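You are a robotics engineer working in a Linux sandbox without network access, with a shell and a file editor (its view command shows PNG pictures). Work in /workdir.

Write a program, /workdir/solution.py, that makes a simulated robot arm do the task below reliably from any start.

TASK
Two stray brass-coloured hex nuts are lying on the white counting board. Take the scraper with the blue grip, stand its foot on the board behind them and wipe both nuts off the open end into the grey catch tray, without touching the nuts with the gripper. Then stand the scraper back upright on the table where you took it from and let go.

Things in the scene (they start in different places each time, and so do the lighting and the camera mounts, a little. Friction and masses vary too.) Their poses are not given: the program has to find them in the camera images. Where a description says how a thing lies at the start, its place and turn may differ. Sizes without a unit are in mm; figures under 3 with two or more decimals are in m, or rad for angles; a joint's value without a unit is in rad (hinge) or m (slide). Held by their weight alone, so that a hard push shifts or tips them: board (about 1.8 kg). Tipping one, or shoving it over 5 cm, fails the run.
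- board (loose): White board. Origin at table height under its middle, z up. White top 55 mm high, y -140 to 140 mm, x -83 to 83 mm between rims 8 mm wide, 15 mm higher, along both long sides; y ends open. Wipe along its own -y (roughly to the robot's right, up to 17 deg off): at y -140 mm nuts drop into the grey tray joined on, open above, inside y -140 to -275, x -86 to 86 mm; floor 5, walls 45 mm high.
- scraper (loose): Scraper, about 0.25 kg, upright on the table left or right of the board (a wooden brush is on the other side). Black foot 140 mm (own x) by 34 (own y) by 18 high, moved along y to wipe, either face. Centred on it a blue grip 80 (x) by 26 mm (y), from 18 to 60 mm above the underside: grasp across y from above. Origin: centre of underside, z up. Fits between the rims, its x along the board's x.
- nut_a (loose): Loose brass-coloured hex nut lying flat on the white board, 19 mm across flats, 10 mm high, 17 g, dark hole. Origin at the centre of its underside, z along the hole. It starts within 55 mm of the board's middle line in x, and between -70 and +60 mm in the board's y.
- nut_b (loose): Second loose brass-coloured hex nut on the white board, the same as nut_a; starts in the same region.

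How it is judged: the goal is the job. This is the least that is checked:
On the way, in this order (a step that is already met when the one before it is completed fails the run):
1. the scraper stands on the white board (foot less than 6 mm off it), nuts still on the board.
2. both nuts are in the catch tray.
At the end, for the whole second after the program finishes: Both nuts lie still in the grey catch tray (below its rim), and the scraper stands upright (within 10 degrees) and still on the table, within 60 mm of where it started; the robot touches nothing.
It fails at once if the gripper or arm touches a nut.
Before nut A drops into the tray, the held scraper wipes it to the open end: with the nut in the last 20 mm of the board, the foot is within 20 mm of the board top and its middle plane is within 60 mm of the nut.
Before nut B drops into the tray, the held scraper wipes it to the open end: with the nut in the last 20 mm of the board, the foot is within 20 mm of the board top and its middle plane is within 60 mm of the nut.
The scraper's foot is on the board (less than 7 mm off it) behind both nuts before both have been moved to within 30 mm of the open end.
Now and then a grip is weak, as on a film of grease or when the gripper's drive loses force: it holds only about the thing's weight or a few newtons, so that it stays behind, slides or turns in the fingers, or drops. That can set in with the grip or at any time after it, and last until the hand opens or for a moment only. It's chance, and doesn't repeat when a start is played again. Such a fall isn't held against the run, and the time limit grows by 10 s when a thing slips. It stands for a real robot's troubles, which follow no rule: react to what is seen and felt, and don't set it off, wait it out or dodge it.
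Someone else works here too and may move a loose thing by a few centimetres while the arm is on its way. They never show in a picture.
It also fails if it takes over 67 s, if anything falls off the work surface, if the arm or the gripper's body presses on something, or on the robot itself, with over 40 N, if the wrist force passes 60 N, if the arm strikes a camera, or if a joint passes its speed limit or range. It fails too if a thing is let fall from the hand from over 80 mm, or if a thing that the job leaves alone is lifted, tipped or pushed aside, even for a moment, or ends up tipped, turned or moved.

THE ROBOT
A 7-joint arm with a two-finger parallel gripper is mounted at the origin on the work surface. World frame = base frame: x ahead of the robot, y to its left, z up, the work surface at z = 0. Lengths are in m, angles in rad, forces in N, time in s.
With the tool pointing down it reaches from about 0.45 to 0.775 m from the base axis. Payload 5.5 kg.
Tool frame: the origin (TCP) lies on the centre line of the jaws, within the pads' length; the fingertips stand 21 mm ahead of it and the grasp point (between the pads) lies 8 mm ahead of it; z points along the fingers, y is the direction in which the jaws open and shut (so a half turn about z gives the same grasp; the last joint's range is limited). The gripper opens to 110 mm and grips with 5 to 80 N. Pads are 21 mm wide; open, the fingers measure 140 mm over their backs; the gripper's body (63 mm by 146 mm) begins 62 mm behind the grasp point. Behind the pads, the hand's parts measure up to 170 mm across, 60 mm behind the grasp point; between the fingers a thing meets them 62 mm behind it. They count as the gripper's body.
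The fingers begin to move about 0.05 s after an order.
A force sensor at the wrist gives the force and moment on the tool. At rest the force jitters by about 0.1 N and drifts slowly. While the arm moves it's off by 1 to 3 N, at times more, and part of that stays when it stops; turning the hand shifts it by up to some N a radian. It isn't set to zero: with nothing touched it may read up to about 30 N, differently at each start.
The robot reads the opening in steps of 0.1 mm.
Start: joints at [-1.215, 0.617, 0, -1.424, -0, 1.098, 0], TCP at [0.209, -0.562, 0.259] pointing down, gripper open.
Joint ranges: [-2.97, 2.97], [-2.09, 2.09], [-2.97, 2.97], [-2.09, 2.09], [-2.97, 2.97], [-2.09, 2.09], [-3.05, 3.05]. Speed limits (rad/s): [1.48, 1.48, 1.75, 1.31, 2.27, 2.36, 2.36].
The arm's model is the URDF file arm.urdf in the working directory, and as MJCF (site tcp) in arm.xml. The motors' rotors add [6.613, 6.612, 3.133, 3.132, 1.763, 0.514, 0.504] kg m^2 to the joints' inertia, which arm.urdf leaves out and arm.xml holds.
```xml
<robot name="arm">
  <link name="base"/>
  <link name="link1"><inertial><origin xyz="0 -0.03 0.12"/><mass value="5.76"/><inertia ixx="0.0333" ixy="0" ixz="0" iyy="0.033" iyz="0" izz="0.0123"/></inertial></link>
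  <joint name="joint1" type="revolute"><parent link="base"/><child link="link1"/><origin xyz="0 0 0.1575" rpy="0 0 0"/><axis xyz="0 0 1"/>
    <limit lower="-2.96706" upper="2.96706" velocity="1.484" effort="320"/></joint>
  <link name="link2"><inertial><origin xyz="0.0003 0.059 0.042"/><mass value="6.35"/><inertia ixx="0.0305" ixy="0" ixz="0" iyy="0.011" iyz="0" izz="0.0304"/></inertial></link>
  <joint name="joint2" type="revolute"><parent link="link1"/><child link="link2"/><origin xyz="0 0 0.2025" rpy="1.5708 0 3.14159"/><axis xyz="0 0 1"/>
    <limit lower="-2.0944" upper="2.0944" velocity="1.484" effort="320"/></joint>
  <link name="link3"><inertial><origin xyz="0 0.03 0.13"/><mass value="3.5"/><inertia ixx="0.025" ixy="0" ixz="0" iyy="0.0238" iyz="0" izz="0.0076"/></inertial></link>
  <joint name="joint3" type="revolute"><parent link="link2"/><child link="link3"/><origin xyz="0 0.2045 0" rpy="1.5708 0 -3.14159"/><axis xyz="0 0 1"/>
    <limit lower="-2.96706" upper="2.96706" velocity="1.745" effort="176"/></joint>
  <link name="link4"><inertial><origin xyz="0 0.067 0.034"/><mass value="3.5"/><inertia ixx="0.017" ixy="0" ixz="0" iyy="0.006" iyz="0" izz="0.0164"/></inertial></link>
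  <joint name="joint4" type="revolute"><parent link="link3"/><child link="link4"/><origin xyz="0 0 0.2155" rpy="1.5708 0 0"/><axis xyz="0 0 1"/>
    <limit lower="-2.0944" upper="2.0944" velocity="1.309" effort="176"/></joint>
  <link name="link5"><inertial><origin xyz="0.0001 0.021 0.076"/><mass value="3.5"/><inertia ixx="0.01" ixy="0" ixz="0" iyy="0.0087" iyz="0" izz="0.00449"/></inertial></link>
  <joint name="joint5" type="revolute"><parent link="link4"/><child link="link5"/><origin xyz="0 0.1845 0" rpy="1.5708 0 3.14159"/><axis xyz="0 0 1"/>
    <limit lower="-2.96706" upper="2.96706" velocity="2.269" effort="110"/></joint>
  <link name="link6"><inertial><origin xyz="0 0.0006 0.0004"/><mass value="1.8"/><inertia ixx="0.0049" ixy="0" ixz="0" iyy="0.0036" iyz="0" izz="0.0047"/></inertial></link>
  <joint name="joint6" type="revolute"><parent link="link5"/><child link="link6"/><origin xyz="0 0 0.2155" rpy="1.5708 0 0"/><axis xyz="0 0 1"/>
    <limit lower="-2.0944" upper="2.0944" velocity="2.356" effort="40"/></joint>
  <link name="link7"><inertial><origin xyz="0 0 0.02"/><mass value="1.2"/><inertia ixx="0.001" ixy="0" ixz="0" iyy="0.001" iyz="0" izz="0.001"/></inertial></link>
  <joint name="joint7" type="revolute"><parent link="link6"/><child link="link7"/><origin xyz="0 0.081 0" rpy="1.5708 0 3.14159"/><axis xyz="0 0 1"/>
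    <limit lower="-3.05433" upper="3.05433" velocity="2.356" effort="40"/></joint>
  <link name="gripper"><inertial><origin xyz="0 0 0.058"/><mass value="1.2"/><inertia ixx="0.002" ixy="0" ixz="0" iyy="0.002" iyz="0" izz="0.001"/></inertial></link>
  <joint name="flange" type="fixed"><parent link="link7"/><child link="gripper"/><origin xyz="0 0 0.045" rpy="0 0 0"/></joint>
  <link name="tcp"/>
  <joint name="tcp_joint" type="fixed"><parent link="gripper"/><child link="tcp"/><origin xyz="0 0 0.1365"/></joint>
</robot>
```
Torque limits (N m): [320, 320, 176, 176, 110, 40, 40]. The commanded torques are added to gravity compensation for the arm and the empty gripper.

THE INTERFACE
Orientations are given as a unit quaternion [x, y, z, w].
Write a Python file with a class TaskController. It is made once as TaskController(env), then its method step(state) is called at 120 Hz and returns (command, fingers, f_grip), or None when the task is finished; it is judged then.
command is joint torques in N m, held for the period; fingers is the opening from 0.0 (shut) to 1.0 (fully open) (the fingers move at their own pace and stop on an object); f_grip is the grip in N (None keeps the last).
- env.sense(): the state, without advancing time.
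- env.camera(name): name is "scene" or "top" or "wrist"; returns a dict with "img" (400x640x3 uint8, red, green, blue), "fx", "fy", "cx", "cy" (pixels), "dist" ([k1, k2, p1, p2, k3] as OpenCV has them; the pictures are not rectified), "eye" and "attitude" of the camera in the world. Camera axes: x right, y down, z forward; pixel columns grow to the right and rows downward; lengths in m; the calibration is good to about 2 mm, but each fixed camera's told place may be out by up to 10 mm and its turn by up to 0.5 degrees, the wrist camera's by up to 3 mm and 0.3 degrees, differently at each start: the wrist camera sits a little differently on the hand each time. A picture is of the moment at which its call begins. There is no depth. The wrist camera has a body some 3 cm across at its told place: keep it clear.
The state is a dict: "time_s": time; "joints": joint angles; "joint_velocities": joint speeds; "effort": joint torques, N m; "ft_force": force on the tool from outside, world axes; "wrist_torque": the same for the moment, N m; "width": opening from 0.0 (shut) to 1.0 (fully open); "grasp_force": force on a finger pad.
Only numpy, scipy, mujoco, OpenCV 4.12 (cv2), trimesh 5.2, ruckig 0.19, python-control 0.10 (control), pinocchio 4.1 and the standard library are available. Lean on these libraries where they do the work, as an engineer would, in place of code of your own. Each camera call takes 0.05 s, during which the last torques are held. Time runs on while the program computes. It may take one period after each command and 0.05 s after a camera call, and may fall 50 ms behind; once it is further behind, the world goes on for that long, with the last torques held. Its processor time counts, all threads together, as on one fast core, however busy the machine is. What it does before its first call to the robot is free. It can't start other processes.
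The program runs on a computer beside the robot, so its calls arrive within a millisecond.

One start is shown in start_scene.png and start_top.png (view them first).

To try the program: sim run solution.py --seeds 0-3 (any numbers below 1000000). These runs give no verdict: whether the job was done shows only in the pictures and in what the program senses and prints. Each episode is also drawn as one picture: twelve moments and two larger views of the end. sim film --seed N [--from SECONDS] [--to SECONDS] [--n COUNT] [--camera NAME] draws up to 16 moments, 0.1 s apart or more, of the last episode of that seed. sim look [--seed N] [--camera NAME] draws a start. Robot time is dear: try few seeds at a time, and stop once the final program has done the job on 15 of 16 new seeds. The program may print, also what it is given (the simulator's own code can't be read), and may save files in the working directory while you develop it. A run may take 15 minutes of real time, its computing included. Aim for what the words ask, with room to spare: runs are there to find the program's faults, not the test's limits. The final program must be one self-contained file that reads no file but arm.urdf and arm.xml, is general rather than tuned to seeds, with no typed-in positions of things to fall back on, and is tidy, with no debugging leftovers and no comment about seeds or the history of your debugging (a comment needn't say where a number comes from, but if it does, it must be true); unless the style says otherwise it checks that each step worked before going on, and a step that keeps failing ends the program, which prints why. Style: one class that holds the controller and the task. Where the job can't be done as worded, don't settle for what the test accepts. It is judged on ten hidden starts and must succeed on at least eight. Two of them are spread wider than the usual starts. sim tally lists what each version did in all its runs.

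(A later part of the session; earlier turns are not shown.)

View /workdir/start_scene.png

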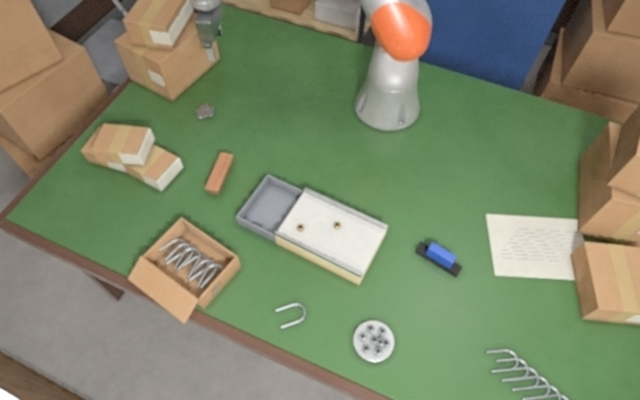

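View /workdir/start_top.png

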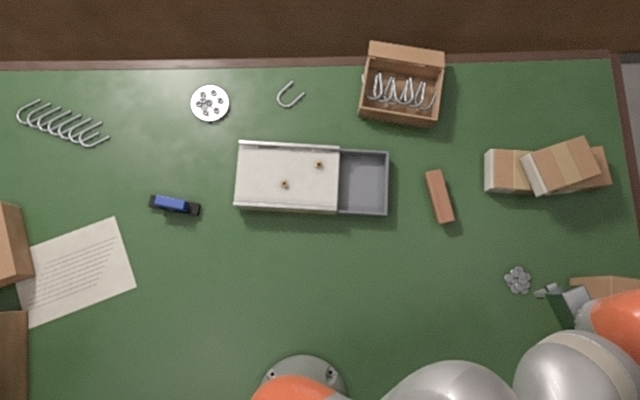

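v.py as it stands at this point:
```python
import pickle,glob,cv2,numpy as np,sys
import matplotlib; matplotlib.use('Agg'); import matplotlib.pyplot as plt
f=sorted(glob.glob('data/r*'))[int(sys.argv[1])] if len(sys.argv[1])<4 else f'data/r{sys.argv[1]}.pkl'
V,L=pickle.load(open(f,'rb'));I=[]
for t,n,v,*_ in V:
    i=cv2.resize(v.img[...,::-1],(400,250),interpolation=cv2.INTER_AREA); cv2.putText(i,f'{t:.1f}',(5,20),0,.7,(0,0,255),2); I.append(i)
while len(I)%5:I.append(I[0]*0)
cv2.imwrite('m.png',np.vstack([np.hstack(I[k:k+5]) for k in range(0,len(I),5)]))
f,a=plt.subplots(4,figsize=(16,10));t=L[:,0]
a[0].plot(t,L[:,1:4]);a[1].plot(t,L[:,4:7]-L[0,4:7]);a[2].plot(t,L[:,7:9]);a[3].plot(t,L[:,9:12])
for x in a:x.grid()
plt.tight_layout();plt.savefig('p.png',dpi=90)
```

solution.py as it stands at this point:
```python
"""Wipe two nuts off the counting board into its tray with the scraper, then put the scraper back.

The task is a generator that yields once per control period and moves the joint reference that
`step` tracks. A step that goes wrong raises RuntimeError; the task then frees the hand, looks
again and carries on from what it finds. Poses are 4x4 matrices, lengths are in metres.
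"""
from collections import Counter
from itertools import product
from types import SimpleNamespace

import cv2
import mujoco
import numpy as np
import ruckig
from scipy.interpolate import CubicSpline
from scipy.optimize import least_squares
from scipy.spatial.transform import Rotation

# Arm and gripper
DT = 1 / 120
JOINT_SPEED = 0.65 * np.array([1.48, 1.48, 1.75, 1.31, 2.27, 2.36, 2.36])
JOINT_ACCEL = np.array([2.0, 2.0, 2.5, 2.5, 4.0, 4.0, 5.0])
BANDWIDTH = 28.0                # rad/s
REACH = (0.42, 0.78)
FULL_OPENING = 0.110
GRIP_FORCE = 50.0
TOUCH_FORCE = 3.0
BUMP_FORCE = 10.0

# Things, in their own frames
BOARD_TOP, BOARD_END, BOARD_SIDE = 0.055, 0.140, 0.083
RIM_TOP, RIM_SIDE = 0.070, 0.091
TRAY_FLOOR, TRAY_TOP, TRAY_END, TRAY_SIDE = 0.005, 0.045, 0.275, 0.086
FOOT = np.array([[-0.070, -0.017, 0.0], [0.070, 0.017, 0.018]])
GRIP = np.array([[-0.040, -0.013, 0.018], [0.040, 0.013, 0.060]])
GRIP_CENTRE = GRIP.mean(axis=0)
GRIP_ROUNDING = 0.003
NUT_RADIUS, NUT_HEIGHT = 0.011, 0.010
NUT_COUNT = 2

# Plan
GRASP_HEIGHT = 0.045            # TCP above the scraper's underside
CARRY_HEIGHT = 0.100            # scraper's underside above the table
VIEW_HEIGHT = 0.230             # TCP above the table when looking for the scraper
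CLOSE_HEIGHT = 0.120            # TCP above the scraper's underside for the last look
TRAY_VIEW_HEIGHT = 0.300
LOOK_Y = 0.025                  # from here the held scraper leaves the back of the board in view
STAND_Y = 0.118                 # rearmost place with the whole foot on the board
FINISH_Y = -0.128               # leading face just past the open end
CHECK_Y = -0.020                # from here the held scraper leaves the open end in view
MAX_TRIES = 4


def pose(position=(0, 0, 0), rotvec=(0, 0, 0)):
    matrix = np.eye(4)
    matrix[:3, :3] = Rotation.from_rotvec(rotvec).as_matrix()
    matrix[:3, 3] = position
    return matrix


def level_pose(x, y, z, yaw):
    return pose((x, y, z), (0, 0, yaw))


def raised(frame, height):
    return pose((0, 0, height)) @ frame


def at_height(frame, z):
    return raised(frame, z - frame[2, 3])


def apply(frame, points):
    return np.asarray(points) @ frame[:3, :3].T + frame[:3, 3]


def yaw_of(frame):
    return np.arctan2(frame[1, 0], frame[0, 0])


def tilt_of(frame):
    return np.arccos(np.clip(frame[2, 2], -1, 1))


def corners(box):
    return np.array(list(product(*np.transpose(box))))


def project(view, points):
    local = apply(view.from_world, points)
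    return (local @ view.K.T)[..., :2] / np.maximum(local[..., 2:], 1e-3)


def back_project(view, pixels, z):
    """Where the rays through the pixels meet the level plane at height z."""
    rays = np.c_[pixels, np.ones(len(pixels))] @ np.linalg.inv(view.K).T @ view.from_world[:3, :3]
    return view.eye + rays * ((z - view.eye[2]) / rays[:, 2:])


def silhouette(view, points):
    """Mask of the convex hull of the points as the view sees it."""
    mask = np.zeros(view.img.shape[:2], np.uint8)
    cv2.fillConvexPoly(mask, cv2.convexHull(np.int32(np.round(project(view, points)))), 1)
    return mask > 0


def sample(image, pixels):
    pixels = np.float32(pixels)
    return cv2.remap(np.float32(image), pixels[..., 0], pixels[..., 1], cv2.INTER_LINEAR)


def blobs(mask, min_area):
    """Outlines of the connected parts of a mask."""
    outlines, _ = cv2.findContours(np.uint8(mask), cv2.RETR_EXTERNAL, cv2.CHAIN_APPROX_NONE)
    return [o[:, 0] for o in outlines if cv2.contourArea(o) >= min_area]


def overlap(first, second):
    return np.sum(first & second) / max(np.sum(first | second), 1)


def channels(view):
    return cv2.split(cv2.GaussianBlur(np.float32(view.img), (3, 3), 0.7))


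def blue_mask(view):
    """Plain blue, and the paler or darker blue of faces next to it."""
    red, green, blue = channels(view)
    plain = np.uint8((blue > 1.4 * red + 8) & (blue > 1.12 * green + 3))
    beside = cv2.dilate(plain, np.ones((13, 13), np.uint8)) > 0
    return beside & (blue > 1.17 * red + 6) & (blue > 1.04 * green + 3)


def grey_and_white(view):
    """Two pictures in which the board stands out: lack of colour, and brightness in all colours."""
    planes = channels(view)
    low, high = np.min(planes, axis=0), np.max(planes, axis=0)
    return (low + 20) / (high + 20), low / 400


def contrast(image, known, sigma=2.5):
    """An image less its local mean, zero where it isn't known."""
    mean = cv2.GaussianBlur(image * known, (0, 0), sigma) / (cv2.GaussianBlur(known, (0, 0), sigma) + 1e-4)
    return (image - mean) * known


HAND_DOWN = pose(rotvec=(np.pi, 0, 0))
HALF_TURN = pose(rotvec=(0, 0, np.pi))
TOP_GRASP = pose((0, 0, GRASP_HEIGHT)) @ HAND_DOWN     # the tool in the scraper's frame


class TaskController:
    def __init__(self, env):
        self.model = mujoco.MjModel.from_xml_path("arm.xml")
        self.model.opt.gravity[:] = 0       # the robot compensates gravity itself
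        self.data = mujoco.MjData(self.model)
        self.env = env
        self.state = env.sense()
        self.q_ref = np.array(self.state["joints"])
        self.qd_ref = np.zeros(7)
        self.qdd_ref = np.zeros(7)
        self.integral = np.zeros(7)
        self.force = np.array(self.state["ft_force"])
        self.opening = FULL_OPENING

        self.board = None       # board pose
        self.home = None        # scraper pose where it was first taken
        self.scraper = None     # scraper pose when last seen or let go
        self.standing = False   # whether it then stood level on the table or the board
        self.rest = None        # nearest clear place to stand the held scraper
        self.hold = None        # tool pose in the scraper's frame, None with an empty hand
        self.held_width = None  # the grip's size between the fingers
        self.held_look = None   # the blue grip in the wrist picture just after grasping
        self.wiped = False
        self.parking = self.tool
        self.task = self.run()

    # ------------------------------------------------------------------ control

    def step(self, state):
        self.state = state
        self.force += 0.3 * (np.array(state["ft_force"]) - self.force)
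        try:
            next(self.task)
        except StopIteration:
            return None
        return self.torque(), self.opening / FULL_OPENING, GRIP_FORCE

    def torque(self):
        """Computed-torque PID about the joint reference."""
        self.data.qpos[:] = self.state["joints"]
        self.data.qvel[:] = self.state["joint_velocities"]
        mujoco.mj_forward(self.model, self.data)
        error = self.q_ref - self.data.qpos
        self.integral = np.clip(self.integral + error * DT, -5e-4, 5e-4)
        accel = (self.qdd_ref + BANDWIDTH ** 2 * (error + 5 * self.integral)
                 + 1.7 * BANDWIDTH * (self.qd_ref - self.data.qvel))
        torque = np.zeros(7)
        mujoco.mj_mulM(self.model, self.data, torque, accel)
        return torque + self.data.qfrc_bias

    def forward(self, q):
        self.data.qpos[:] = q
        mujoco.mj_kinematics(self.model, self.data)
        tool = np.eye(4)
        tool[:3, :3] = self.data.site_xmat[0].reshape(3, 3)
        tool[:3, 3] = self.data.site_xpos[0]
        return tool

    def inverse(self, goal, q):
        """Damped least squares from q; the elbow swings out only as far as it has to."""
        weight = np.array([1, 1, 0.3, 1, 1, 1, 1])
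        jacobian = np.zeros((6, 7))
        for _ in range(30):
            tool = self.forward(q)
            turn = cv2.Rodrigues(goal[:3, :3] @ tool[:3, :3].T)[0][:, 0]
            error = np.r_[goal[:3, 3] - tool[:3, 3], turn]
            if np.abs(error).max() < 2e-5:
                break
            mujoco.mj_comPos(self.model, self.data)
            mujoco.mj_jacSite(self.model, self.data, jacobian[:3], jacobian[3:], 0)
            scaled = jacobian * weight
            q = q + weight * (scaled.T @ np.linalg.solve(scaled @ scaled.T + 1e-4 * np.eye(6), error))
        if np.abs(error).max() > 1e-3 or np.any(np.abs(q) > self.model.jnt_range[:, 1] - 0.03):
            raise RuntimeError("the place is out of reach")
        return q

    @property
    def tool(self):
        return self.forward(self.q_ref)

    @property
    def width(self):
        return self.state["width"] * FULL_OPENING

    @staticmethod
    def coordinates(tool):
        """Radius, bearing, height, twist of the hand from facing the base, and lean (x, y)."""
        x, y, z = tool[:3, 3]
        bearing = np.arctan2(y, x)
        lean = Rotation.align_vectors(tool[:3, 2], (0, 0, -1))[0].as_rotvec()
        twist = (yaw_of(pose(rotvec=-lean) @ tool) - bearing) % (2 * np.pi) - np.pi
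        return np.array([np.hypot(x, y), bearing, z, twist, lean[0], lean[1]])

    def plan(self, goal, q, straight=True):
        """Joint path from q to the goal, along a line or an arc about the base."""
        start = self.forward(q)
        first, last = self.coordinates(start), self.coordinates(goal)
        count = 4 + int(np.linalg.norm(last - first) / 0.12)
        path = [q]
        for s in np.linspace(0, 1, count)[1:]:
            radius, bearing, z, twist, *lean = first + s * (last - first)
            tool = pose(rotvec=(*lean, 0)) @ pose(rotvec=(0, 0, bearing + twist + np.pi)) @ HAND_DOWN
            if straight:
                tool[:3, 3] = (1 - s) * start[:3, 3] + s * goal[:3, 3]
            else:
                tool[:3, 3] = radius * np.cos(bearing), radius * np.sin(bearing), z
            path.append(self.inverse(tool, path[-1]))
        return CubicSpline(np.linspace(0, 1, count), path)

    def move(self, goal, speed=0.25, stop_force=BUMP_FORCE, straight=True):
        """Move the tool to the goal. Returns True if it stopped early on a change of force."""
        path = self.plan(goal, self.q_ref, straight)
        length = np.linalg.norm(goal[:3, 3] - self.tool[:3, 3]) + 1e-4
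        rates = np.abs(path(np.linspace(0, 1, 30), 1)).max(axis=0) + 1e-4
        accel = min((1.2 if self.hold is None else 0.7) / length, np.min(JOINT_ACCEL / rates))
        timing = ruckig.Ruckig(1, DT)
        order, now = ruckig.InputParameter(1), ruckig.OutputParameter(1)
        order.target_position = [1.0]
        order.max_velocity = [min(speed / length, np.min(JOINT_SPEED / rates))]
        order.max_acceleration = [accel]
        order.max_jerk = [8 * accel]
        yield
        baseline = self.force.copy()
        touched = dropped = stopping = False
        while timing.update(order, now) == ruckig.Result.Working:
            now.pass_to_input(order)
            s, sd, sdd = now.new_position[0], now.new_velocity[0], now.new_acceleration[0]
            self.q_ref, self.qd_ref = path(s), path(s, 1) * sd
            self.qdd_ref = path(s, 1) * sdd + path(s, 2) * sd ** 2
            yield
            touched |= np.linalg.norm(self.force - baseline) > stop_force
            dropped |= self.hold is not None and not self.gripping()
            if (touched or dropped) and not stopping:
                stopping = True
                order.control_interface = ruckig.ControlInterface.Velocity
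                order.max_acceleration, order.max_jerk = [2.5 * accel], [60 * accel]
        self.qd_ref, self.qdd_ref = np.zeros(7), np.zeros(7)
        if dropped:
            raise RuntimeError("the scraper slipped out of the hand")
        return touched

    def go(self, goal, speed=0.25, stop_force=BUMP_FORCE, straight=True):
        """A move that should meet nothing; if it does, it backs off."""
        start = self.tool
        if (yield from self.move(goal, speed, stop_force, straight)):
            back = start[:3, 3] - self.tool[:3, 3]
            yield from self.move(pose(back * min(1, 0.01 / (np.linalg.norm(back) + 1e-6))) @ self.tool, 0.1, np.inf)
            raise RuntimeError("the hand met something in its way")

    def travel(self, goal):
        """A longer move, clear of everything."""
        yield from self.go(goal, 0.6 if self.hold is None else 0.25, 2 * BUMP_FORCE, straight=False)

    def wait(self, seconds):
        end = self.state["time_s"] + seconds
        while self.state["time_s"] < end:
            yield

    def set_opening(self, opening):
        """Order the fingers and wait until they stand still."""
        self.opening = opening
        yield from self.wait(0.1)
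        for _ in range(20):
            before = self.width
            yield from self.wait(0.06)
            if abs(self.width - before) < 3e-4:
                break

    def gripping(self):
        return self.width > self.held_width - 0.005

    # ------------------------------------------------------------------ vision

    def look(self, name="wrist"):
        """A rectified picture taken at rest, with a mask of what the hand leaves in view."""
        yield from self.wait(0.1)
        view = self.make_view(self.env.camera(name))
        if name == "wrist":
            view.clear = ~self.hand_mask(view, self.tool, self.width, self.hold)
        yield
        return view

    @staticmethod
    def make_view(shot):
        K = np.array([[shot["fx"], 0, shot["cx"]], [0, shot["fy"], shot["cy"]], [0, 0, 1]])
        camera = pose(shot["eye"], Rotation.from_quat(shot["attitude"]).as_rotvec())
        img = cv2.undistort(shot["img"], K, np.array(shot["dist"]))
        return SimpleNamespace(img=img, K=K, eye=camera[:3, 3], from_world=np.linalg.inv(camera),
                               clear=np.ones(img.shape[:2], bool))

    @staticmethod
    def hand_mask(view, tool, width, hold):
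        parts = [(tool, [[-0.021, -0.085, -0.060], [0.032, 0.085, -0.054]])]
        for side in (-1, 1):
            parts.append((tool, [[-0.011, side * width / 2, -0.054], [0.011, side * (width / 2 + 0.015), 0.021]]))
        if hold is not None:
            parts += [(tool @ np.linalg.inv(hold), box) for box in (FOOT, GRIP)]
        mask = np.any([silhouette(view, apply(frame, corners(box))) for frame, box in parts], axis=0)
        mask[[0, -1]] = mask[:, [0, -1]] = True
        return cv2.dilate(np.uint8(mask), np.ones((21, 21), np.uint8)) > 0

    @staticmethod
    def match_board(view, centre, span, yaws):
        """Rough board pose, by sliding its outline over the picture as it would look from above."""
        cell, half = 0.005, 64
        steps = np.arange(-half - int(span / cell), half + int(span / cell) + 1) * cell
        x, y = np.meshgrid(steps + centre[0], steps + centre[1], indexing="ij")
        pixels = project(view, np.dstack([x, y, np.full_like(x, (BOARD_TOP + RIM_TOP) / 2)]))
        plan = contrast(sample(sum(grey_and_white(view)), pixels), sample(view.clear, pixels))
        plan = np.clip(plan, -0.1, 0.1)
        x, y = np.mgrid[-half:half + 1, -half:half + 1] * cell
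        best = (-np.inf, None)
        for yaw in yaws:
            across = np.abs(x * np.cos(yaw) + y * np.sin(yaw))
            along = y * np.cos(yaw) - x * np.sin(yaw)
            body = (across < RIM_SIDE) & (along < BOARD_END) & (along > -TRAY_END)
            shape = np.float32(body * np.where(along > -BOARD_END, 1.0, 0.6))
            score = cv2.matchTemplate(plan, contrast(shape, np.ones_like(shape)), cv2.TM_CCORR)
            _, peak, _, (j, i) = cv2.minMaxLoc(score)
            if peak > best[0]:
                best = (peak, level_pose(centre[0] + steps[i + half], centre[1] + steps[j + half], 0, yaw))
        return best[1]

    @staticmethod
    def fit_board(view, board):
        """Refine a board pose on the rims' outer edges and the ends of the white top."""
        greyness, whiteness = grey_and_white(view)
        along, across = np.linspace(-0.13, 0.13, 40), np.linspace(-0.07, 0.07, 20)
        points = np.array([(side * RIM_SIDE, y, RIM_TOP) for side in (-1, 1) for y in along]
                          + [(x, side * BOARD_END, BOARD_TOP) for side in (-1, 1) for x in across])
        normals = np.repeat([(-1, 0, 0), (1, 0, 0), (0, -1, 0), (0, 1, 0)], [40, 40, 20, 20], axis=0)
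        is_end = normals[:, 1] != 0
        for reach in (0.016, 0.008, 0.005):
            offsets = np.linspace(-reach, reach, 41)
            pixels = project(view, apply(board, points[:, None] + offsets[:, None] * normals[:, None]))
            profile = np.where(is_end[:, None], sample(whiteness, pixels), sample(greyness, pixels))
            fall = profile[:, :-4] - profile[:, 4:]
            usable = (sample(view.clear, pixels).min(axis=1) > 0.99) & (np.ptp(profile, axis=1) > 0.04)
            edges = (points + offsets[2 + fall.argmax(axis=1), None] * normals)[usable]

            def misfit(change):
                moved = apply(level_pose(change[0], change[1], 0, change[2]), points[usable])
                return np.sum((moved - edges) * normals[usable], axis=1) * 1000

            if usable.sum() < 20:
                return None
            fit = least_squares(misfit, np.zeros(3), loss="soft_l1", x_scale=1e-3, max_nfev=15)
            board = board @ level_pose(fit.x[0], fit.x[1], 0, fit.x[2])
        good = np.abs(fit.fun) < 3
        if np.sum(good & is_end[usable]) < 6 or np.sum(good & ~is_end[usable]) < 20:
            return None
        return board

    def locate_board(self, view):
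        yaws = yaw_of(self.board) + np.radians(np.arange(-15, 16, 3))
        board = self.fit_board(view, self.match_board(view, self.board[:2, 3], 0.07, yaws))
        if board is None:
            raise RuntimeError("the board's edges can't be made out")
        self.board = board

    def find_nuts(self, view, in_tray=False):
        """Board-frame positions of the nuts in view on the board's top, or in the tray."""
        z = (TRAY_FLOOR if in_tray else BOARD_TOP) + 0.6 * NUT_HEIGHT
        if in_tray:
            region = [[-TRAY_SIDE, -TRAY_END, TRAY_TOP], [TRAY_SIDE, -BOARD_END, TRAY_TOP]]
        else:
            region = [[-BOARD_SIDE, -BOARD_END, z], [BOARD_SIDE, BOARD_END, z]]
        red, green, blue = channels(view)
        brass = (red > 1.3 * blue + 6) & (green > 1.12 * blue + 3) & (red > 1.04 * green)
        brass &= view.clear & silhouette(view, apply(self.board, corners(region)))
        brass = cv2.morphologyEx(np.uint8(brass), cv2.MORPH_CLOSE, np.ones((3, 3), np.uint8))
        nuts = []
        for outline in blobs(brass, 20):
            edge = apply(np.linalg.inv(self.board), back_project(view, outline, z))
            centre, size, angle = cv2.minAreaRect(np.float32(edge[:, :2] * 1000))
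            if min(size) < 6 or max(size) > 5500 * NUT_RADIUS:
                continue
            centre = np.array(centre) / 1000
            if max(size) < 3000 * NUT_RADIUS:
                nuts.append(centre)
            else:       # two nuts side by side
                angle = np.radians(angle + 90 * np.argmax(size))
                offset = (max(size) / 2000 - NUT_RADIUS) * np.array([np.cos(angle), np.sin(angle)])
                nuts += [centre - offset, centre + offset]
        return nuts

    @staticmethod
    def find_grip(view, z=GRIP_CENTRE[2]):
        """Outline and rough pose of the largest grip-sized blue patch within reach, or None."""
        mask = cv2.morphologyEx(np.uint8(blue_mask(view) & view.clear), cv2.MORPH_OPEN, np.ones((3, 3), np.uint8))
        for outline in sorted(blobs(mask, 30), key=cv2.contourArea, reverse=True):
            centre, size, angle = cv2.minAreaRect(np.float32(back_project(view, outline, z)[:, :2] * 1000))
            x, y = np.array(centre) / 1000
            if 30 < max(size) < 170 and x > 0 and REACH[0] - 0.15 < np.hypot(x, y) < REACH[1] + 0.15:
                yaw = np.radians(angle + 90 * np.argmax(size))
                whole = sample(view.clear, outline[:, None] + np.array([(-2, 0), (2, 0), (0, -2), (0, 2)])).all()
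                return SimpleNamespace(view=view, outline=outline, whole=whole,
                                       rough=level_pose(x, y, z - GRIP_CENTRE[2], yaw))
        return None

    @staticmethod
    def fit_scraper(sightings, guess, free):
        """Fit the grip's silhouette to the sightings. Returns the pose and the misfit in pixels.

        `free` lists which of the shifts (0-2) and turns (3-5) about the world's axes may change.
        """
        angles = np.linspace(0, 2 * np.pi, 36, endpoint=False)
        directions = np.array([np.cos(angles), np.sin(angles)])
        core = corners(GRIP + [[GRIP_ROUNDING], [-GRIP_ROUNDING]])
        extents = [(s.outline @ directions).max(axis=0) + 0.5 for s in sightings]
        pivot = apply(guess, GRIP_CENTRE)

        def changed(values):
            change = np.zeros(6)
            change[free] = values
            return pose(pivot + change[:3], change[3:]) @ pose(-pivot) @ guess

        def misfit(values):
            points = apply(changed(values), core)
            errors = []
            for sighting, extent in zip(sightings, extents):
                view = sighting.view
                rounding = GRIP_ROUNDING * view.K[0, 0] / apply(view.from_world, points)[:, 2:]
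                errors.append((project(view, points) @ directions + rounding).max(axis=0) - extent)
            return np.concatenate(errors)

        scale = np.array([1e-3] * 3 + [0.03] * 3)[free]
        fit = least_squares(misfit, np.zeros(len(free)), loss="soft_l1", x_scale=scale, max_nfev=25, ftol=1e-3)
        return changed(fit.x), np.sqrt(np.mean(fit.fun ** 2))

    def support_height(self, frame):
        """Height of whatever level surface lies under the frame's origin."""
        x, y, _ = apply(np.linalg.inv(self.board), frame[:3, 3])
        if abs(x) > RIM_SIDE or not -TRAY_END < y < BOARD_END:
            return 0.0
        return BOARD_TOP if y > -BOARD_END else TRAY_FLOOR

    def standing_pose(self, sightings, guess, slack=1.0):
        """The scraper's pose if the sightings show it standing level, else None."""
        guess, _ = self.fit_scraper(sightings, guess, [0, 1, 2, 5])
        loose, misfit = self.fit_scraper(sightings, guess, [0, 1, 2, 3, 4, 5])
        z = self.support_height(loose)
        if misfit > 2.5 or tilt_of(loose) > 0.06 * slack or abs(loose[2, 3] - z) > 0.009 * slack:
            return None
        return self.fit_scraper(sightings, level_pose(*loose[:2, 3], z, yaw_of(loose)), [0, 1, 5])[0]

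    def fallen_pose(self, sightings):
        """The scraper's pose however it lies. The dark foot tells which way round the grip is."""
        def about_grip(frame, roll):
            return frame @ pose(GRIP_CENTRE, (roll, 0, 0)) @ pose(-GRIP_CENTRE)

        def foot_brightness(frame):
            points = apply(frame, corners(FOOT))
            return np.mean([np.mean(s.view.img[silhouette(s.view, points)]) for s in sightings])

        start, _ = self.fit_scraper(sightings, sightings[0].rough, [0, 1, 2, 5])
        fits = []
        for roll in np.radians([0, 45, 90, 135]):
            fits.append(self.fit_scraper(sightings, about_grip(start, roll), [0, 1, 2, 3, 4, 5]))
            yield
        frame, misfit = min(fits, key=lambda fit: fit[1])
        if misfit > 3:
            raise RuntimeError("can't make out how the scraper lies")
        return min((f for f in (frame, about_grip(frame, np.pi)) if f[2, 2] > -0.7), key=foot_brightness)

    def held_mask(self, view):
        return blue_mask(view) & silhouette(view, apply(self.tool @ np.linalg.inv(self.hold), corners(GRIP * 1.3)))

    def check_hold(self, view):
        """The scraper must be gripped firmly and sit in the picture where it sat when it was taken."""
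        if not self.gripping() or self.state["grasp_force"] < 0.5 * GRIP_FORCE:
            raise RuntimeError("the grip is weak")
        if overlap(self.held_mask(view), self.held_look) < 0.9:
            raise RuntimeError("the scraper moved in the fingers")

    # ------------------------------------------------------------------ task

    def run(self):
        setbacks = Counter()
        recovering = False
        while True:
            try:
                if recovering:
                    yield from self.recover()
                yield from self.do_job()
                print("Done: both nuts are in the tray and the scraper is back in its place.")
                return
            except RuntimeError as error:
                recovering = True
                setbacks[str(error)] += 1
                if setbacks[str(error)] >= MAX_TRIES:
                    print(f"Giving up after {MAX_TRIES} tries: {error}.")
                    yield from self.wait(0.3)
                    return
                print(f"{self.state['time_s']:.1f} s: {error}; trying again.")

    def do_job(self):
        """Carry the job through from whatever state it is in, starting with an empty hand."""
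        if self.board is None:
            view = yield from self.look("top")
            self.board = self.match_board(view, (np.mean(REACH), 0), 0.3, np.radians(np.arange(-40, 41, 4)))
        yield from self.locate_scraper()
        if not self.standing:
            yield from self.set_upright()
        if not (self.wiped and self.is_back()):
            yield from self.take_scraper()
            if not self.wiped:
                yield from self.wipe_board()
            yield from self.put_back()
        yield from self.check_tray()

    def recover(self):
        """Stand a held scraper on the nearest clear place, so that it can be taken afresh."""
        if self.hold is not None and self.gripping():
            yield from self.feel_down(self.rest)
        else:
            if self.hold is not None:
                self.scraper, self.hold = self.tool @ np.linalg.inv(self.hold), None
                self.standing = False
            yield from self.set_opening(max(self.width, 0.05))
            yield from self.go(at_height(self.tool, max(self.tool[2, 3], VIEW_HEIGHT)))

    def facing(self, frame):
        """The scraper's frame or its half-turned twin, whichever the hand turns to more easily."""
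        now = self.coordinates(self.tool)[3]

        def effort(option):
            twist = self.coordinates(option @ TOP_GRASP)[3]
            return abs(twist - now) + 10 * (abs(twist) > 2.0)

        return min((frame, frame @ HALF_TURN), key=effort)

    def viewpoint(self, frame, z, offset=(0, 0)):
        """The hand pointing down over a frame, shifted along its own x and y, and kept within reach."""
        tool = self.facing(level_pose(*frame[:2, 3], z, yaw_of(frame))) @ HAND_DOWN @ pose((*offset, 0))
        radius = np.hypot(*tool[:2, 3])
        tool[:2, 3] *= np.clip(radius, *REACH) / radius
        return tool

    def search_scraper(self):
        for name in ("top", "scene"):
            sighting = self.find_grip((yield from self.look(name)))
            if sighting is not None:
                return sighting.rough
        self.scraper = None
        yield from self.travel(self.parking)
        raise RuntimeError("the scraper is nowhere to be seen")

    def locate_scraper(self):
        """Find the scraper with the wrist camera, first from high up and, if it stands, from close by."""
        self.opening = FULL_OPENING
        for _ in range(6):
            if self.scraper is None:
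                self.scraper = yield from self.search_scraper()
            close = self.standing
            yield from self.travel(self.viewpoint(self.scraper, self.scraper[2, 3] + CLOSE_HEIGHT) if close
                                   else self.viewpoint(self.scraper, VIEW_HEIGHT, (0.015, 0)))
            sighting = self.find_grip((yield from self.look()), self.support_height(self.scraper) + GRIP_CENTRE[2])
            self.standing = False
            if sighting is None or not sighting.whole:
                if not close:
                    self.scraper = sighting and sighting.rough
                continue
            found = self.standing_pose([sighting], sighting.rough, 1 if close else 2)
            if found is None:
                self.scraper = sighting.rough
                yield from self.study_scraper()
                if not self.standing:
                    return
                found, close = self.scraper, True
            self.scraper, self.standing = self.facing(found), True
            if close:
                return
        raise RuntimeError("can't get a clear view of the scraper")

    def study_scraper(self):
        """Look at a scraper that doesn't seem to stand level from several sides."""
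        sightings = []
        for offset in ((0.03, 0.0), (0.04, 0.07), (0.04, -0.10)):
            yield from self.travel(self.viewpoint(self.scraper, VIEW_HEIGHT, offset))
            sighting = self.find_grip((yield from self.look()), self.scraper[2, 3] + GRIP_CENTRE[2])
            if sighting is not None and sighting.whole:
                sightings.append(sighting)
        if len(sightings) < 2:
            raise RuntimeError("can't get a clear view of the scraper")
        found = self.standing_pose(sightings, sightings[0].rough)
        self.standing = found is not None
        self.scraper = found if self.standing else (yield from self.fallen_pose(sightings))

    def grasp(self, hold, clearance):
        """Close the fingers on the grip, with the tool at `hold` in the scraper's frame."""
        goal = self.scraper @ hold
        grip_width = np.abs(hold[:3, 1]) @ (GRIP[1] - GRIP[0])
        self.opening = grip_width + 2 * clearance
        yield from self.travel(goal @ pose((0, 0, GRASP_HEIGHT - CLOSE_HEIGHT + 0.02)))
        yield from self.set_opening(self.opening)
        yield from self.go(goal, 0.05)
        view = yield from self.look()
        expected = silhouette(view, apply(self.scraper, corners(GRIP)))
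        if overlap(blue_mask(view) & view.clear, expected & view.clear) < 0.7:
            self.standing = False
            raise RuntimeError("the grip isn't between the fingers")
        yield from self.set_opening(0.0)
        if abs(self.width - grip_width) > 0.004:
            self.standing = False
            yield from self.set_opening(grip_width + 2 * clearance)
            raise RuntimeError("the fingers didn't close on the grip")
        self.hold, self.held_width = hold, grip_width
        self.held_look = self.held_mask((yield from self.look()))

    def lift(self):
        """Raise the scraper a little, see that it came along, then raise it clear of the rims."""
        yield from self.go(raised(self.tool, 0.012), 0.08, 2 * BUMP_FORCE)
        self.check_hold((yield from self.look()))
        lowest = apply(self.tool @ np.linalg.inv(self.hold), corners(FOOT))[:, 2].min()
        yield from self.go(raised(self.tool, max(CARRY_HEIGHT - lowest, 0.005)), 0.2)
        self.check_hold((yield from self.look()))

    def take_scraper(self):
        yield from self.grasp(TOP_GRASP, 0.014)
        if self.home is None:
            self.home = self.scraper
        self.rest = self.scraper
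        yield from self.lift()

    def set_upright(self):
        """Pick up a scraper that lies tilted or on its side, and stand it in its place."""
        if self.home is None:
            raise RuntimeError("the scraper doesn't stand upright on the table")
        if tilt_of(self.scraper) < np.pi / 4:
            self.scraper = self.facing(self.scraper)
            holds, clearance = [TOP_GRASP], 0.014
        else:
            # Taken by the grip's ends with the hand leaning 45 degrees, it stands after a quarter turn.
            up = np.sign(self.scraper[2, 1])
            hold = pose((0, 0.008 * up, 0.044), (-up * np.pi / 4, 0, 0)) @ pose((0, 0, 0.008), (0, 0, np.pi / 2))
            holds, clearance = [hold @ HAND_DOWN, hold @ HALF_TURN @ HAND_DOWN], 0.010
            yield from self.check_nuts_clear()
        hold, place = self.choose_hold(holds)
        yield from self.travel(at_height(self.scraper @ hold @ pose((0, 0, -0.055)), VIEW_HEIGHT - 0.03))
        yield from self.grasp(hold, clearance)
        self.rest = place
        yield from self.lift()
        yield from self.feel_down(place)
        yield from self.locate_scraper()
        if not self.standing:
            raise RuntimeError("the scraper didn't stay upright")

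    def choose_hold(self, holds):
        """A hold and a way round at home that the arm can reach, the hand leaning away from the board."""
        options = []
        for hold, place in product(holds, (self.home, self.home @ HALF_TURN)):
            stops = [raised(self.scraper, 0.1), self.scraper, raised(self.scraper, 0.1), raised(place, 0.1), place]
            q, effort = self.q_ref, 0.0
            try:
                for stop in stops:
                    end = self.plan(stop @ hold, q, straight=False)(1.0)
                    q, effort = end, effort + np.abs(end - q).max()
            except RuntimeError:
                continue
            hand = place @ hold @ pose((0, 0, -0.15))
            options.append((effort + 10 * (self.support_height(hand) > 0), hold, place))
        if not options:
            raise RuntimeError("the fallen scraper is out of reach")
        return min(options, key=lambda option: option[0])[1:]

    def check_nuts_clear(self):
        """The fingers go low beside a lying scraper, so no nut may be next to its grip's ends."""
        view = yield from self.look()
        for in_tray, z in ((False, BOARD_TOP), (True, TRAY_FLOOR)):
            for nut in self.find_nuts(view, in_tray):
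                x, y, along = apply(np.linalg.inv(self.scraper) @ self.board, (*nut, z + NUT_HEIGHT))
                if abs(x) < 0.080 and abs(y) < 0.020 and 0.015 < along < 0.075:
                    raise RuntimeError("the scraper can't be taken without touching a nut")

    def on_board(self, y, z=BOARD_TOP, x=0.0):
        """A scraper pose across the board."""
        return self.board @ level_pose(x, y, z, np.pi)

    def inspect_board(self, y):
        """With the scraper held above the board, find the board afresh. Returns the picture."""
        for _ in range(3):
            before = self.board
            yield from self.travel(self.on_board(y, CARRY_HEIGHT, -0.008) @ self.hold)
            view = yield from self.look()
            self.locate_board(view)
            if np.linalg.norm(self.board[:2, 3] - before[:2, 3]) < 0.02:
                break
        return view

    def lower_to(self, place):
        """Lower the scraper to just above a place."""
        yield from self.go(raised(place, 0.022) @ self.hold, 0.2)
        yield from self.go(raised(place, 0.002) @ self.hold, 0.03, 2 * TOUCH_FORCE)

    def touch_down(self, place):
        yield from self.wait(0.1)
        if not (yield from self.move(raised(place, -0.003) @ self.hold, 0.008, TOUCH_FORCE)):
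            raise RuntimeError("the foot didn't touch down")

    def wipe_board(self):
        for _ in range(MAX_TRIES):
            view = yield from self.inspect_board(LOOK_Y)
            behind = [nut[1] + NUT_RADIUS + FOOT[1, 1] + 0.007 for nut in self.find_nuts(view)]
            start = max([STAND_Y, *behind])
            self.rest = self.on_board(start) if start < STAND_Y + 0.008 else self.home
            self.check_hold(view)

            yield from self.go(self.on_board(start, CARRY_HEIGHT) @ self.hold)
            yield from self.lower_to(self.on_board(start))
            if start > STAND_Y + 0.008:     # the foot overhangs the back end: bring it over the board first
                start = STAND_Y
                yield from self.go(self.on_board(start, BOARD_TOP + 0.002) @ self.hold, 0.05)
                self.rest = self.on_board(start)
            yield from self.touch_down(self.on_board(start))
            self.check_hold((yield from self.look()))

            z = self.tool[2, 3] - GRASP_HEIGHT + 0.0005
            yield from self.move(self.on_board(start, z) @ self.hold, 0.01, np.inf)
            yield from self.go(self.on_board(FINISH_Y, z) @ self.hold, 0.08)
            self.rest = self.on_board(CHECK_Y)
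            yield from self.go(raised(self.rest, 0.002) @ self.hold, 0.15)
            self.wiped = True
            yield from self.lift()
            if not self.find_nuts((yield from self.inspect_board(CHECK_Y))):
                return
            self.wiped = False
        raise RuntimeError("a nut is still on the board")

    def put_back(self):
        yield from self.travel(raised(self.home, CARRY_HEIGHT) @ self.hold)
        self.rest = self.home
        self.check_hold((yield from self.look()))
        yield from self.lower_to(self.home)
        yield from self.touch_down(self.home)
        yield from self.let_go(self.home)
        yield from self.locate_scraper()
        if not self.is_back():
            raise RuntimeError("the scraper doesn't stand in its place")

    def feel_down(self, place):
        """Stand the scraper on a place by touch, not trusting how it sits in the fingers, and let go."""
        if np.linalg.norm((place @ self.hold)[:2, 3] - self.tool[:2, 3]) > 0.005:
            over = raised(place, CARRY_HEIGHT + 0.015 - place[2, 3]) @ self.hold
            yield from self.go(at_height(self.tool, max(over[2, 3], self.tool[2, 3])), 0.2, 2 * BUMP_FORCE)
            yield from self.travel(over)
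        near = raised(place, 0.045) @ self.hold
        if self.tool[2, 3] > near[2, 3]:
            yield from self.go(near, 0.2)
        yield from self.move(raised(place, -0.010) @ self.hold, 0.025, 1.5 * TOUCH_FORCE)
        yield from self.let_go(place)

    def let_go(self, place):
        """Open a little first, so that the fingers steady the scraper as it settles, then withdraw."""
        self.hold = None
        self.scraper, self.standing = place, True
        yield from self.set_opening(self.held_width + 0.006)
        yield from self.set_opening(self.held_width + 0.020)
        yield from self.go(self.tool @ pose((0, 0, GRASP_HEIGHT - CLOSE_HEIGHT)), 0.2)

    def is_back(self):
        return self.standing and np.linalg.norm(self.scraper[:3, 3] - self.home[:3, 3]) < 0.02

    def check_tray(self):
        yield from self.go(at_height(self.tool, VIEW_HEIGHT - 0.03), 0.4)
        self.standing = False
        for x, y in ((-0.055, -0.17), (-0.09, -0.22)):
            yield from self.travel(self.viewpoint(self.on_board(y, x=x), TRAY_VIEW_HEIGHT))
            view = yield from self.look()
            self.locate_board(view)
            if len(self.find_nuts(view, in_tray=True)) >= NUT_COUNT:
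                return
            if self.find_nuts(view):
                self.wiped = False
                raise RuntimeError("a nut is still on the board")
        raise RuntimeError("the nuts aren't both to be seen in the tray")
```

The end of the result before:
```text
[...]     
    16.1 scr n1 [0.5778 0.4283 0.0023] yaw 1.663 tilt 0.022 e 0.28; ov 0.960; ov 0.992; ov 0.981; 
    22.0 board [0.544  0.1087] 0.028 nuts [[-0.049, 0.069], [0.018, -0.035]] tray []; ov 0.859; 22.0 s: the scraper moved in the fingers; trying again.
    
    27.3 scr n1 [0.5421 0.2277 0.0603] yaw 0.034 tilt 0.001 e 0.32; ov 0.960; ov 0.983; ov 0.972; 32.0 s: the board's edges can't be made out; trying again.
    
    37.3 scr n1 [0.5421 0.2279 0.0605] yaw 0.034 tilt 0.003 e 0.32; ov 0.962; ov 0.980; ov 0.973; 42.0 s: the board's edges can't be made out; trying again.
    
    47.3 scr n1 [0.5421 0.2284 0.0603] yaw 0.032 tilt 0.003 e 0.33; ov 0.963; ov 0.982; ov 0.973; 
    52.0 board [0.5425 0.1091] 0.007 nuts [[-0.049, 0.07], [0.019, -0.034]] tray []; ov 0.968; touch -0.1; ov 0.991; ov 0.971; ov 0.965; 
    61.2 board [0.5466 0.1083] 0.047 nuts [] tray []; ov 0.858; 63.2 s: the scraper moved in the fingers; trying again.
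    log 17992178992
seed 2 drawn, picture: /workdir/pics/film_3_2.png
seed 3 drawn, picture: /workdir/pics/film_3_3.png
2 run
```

```bash
cd /workdir; sed -i 's/s.name=str(int(_tm.time()\*10))/s.name=str(int(_tm.time()))[-5:]+"_%04d"%int(abs(env.sense()["ft_force"][0])*100)/' wrap.txt; python v.py -1; cat > t3.py <<'E'
import pickle,glob,sys
from solution import *
V,L=pickle.load(open(sorted(glob.glob('data/r*'))[-1],'rb'))
H=[x for x in V if x[4] is not None]; print([round(x[0],1) for x in H])
I=[]
for t,n,v,tool,hold in H[:4]+H[7:9]:
    i=v.img[...,::-1].copy(); i[~v.clear]=i[~v.clear]
    for o in blobs(blue_mask(v),10): i[o[:,1],o[:,0]]=(0,255,255)
    I.append(i)
cv2.imwrite('m2.png',np.vstack([np.hstack(I[k:k+3]) for k in (0,3)]))
E
python t3.py
```

View /workdir/m2.png

View /workdir/p.png

```text
[6.2, 6.8, 7.8, 9.7, 18.5, 19.1, 20.1, 22.0, 29.7, 30.2, 31.0, 32.0, 39.7, 40.2, 41.0, 42.0, 49.7, 50.3, 51.0, 52.0, 54.8, 60.0, 60.7, 61.2, 63.2]
```

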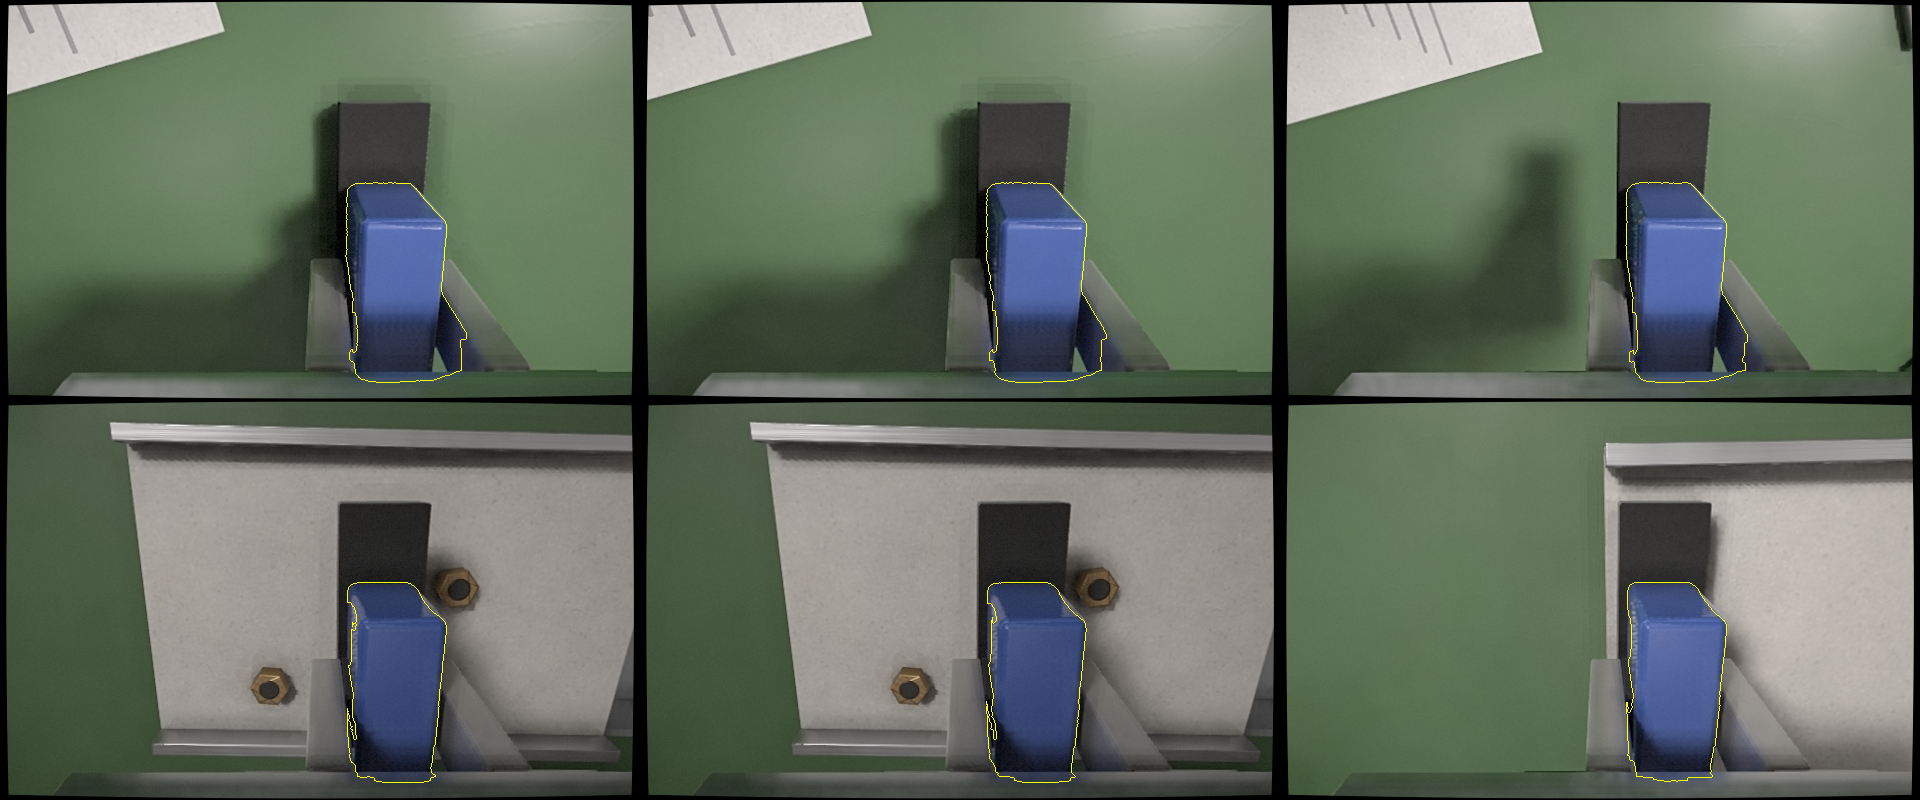

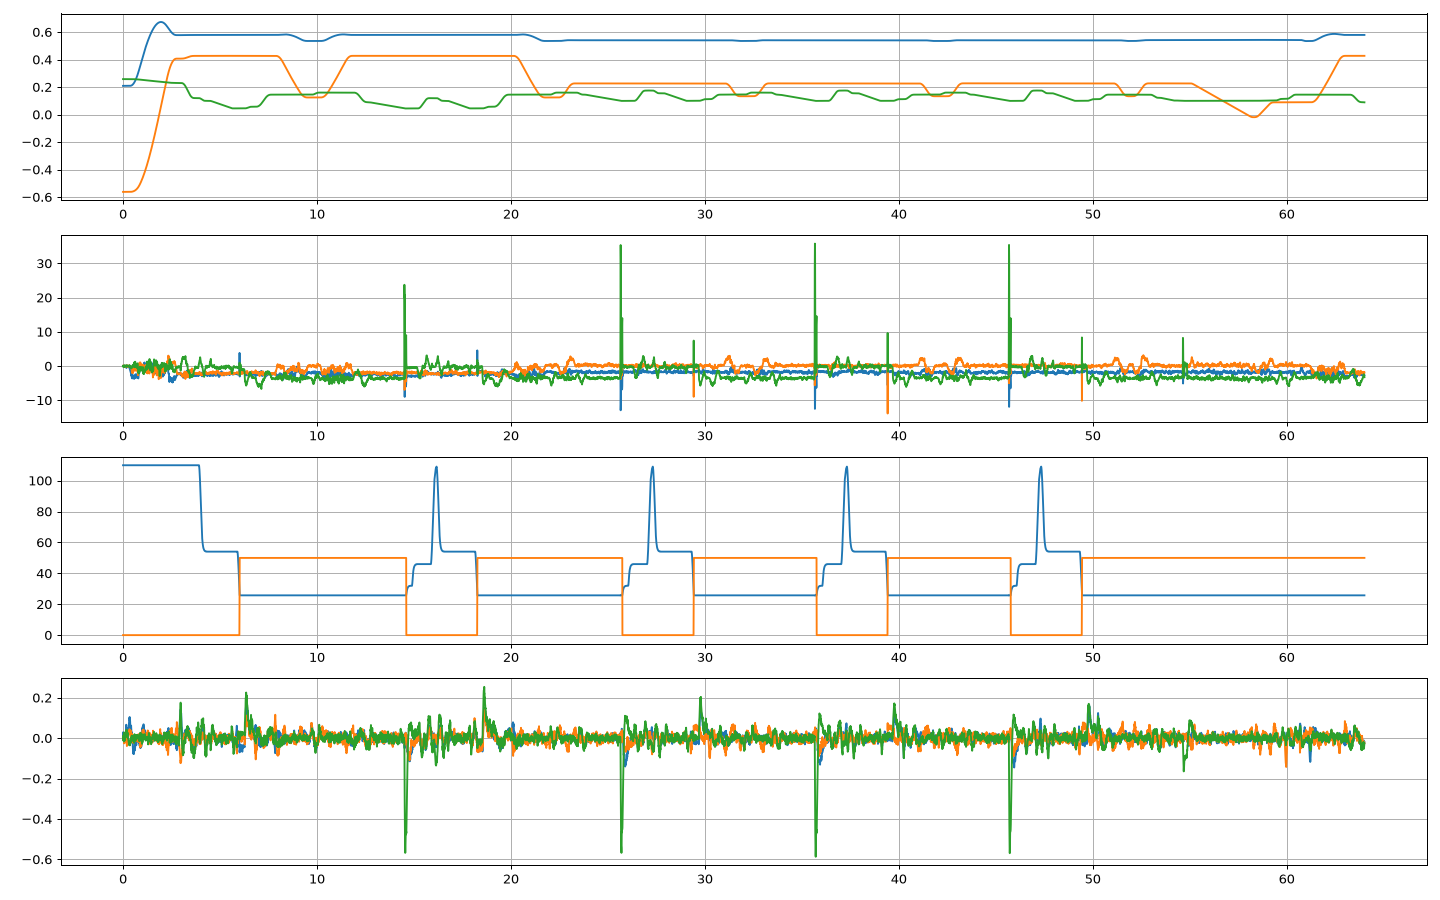

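```bash
cd /workdir; python - <<'E'
s=open('solution.py').read()
a=s.index("            fall = profile[:, :-4]");b=s.index("            edges = (points")
s=s[:a]+'''            seen = sample(view.clear, pixels) > 0.99
            fall = (profile[:, :-4] - profile[:, 4:]) * (seen[:, :-4] & seen[:, 4:])
            usable = seen[:, 20] & (fall.max(axis=1) > 0.03)
'''+s[b:]
a=s.index("    def held_mask");b=s.index("    def check_hold")
s=s[:a]+'''    def held_extent(self, view):
        """Top row and last column of the grip's end, which sticks out beside the fingers."""
        finger_row = int(project(view, apply(self.tool, (-0.011, 0, 0.021)))[1])
        outlines = blobs(blue_mask(view)[:finger_row], 200)
        if not outlines:
            raise RuntimeError("the scraper isn't to be seen in the hand")
        outline = max(outlines, key=cv2.contourArea)
        return np.array([outline[:, 1].min(), outline[:, 0].max()])

'''+s[b:]
s=s.replace("if overlap(self.held_mask(view), self.held_look) < 0.9:","if self.held_look is not None and np.abs(self.held_extent(view) - self.held_look).max() > 4:")
s=s.replace("""        self.hold, self.held_width = hold, grip_width
        self.held_look = self.held_mask((yield from self.look()))
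""","""        self.hold, self.held_width, self.held_look = hold, grip_width, None
        self.rest = self.scraper if self.standing else self.home
""")
s=s.replace("""        self.rest = self.scraper
        yield from self.lift()""","""        self.held_look = self.held_extent((yield from self.look()))
        yield from self.lift()""")
s=s.replace("""        self.hold, self.held_width, self.held_look = hold, grip_width, None
        self.rest = self.scraper if self.standing else self.home
""","""        self.hold, self.held_width, self.held_look = hold, grip_width, None
""").replace("""            self.home = self.scraper
""","""            self.home = self.scraper
        self.rest = self.scraper
""")
s=s.replace("self.on_board(y, CARRY_HEIGHT, -0.008)","self.on_board(y, CARRY_HEIGHT + 0.005, -0.004)")
s=s.replace("yield from self.go(goal, 0.05)","yield from self.go(goal, 0.04)")
s=s.replace("# the blue grip in the wrist picture just after grasping","# where the grip was in the wrist picture just after grasping")
open('solution.py','w').write(s)
E
cat > t3.py <<'E'
import pickle,glob,sys
from solution import *
V,L=pickle.load(open(sorted(glob.glob('data/r*'))[-1],'rb'))
class T(TaskController):
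    tool=None
me=T.__new__(T)
for t,n,v,tool,hold in V:
    if hold is None: continue
    me.tool=tool; print(round(t,1),me.held_extent(v),end=' ')
    if tool[2,3]>.14 and tool[1,3]<.2:
      for d in ((0,0,0),(.03,-.03,.1),(-.03,.03,-.1)):
        me.board=level_pose(.544+d[0],.109+d[1],0,.03+d[2]); me.locate_board(v); print(me.board[:2,3].round(4),round(yaw_of(me.board),4),end=' ')
    print()
E
python t3.py; OMP_NUM_THREADS=1 python t.py | grep -E '^(board|carry)'
```

```text
6.2 [182 446] 
6.8 [182 446] 
7.8 [182 446] 
9.7 [182 446] [0.5463 0.109 ] 0.0527 [0.5463 0.109 ] 0.0526 [0.5463 0.109 ] 0.0528 
18.5 [182 446] 
19.1 [182 446] 
20.1 [182 446] 
22.0 [182 446] [0.5463 0.109 ] 0.0533 [0.5463 0.109 ] 0.0529 [0.5463 0.109 ] 0.0527 
29.7 [182 446] 
30.2 [182 446] 
31.0 [182 446] 
32.0 [182 446] [0.5462 0.1092] 0.0488 [0.5462 0.1092] 0.0491 [0.5462 0.1092] 0.0485 
39.7 [182 445] 
40.2 [182 446] 
41.0 [182 446] 
42.0 [182 446] [0.5462 0.1092] 0.0489 [0.5462 0.1092] 0.0488 [0.5463 0.1092] 0.049 
49.7 [181 446] 
50.3 [182 446] 
51.0 [182 446] 
52.0 [182 446] [0.5462 0.1092] 0.0489 [0.5462 0.1092] 0.049 [0.5462 0.1092] 0.049 
54.8 [182 446] 
60.0 [182 446] 
60.7 [182 446] [0.5467 0.1082] 0.0488 [0.5467 0.1083] 0.0489 [0.5467 0.1082] 0.049 
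61.2 [182 446] [0.5464 0.1083] 0.0511 [0.5464 0.1083] 0.0511 [0.5464 0.1083] 0.0508 
63.2 [182 447] 
Traceback (most recent call last):
  File "/workdir/t.py", line 22, in <module>
    me.locate_board(v); b=me.board; n=me.find_nuts(v)
    ~~~~~~~~~~~~~~~^^^
  File "/workdir/solution.py", line 407, in locate_board
    yaws = yaw_of(self.board) + np.radians(np.arange(-15, 16, 3))
           ~~~~~~^^^^^^^^^^^^
  File "/workdir/solution.py", line 78, in yaw_of
    return np.arctan2(frame[1, 0], frame[0, 0])
                      ~~~~~^^^^^^
TypeError: 'NoneType' object is not subscriptable
```

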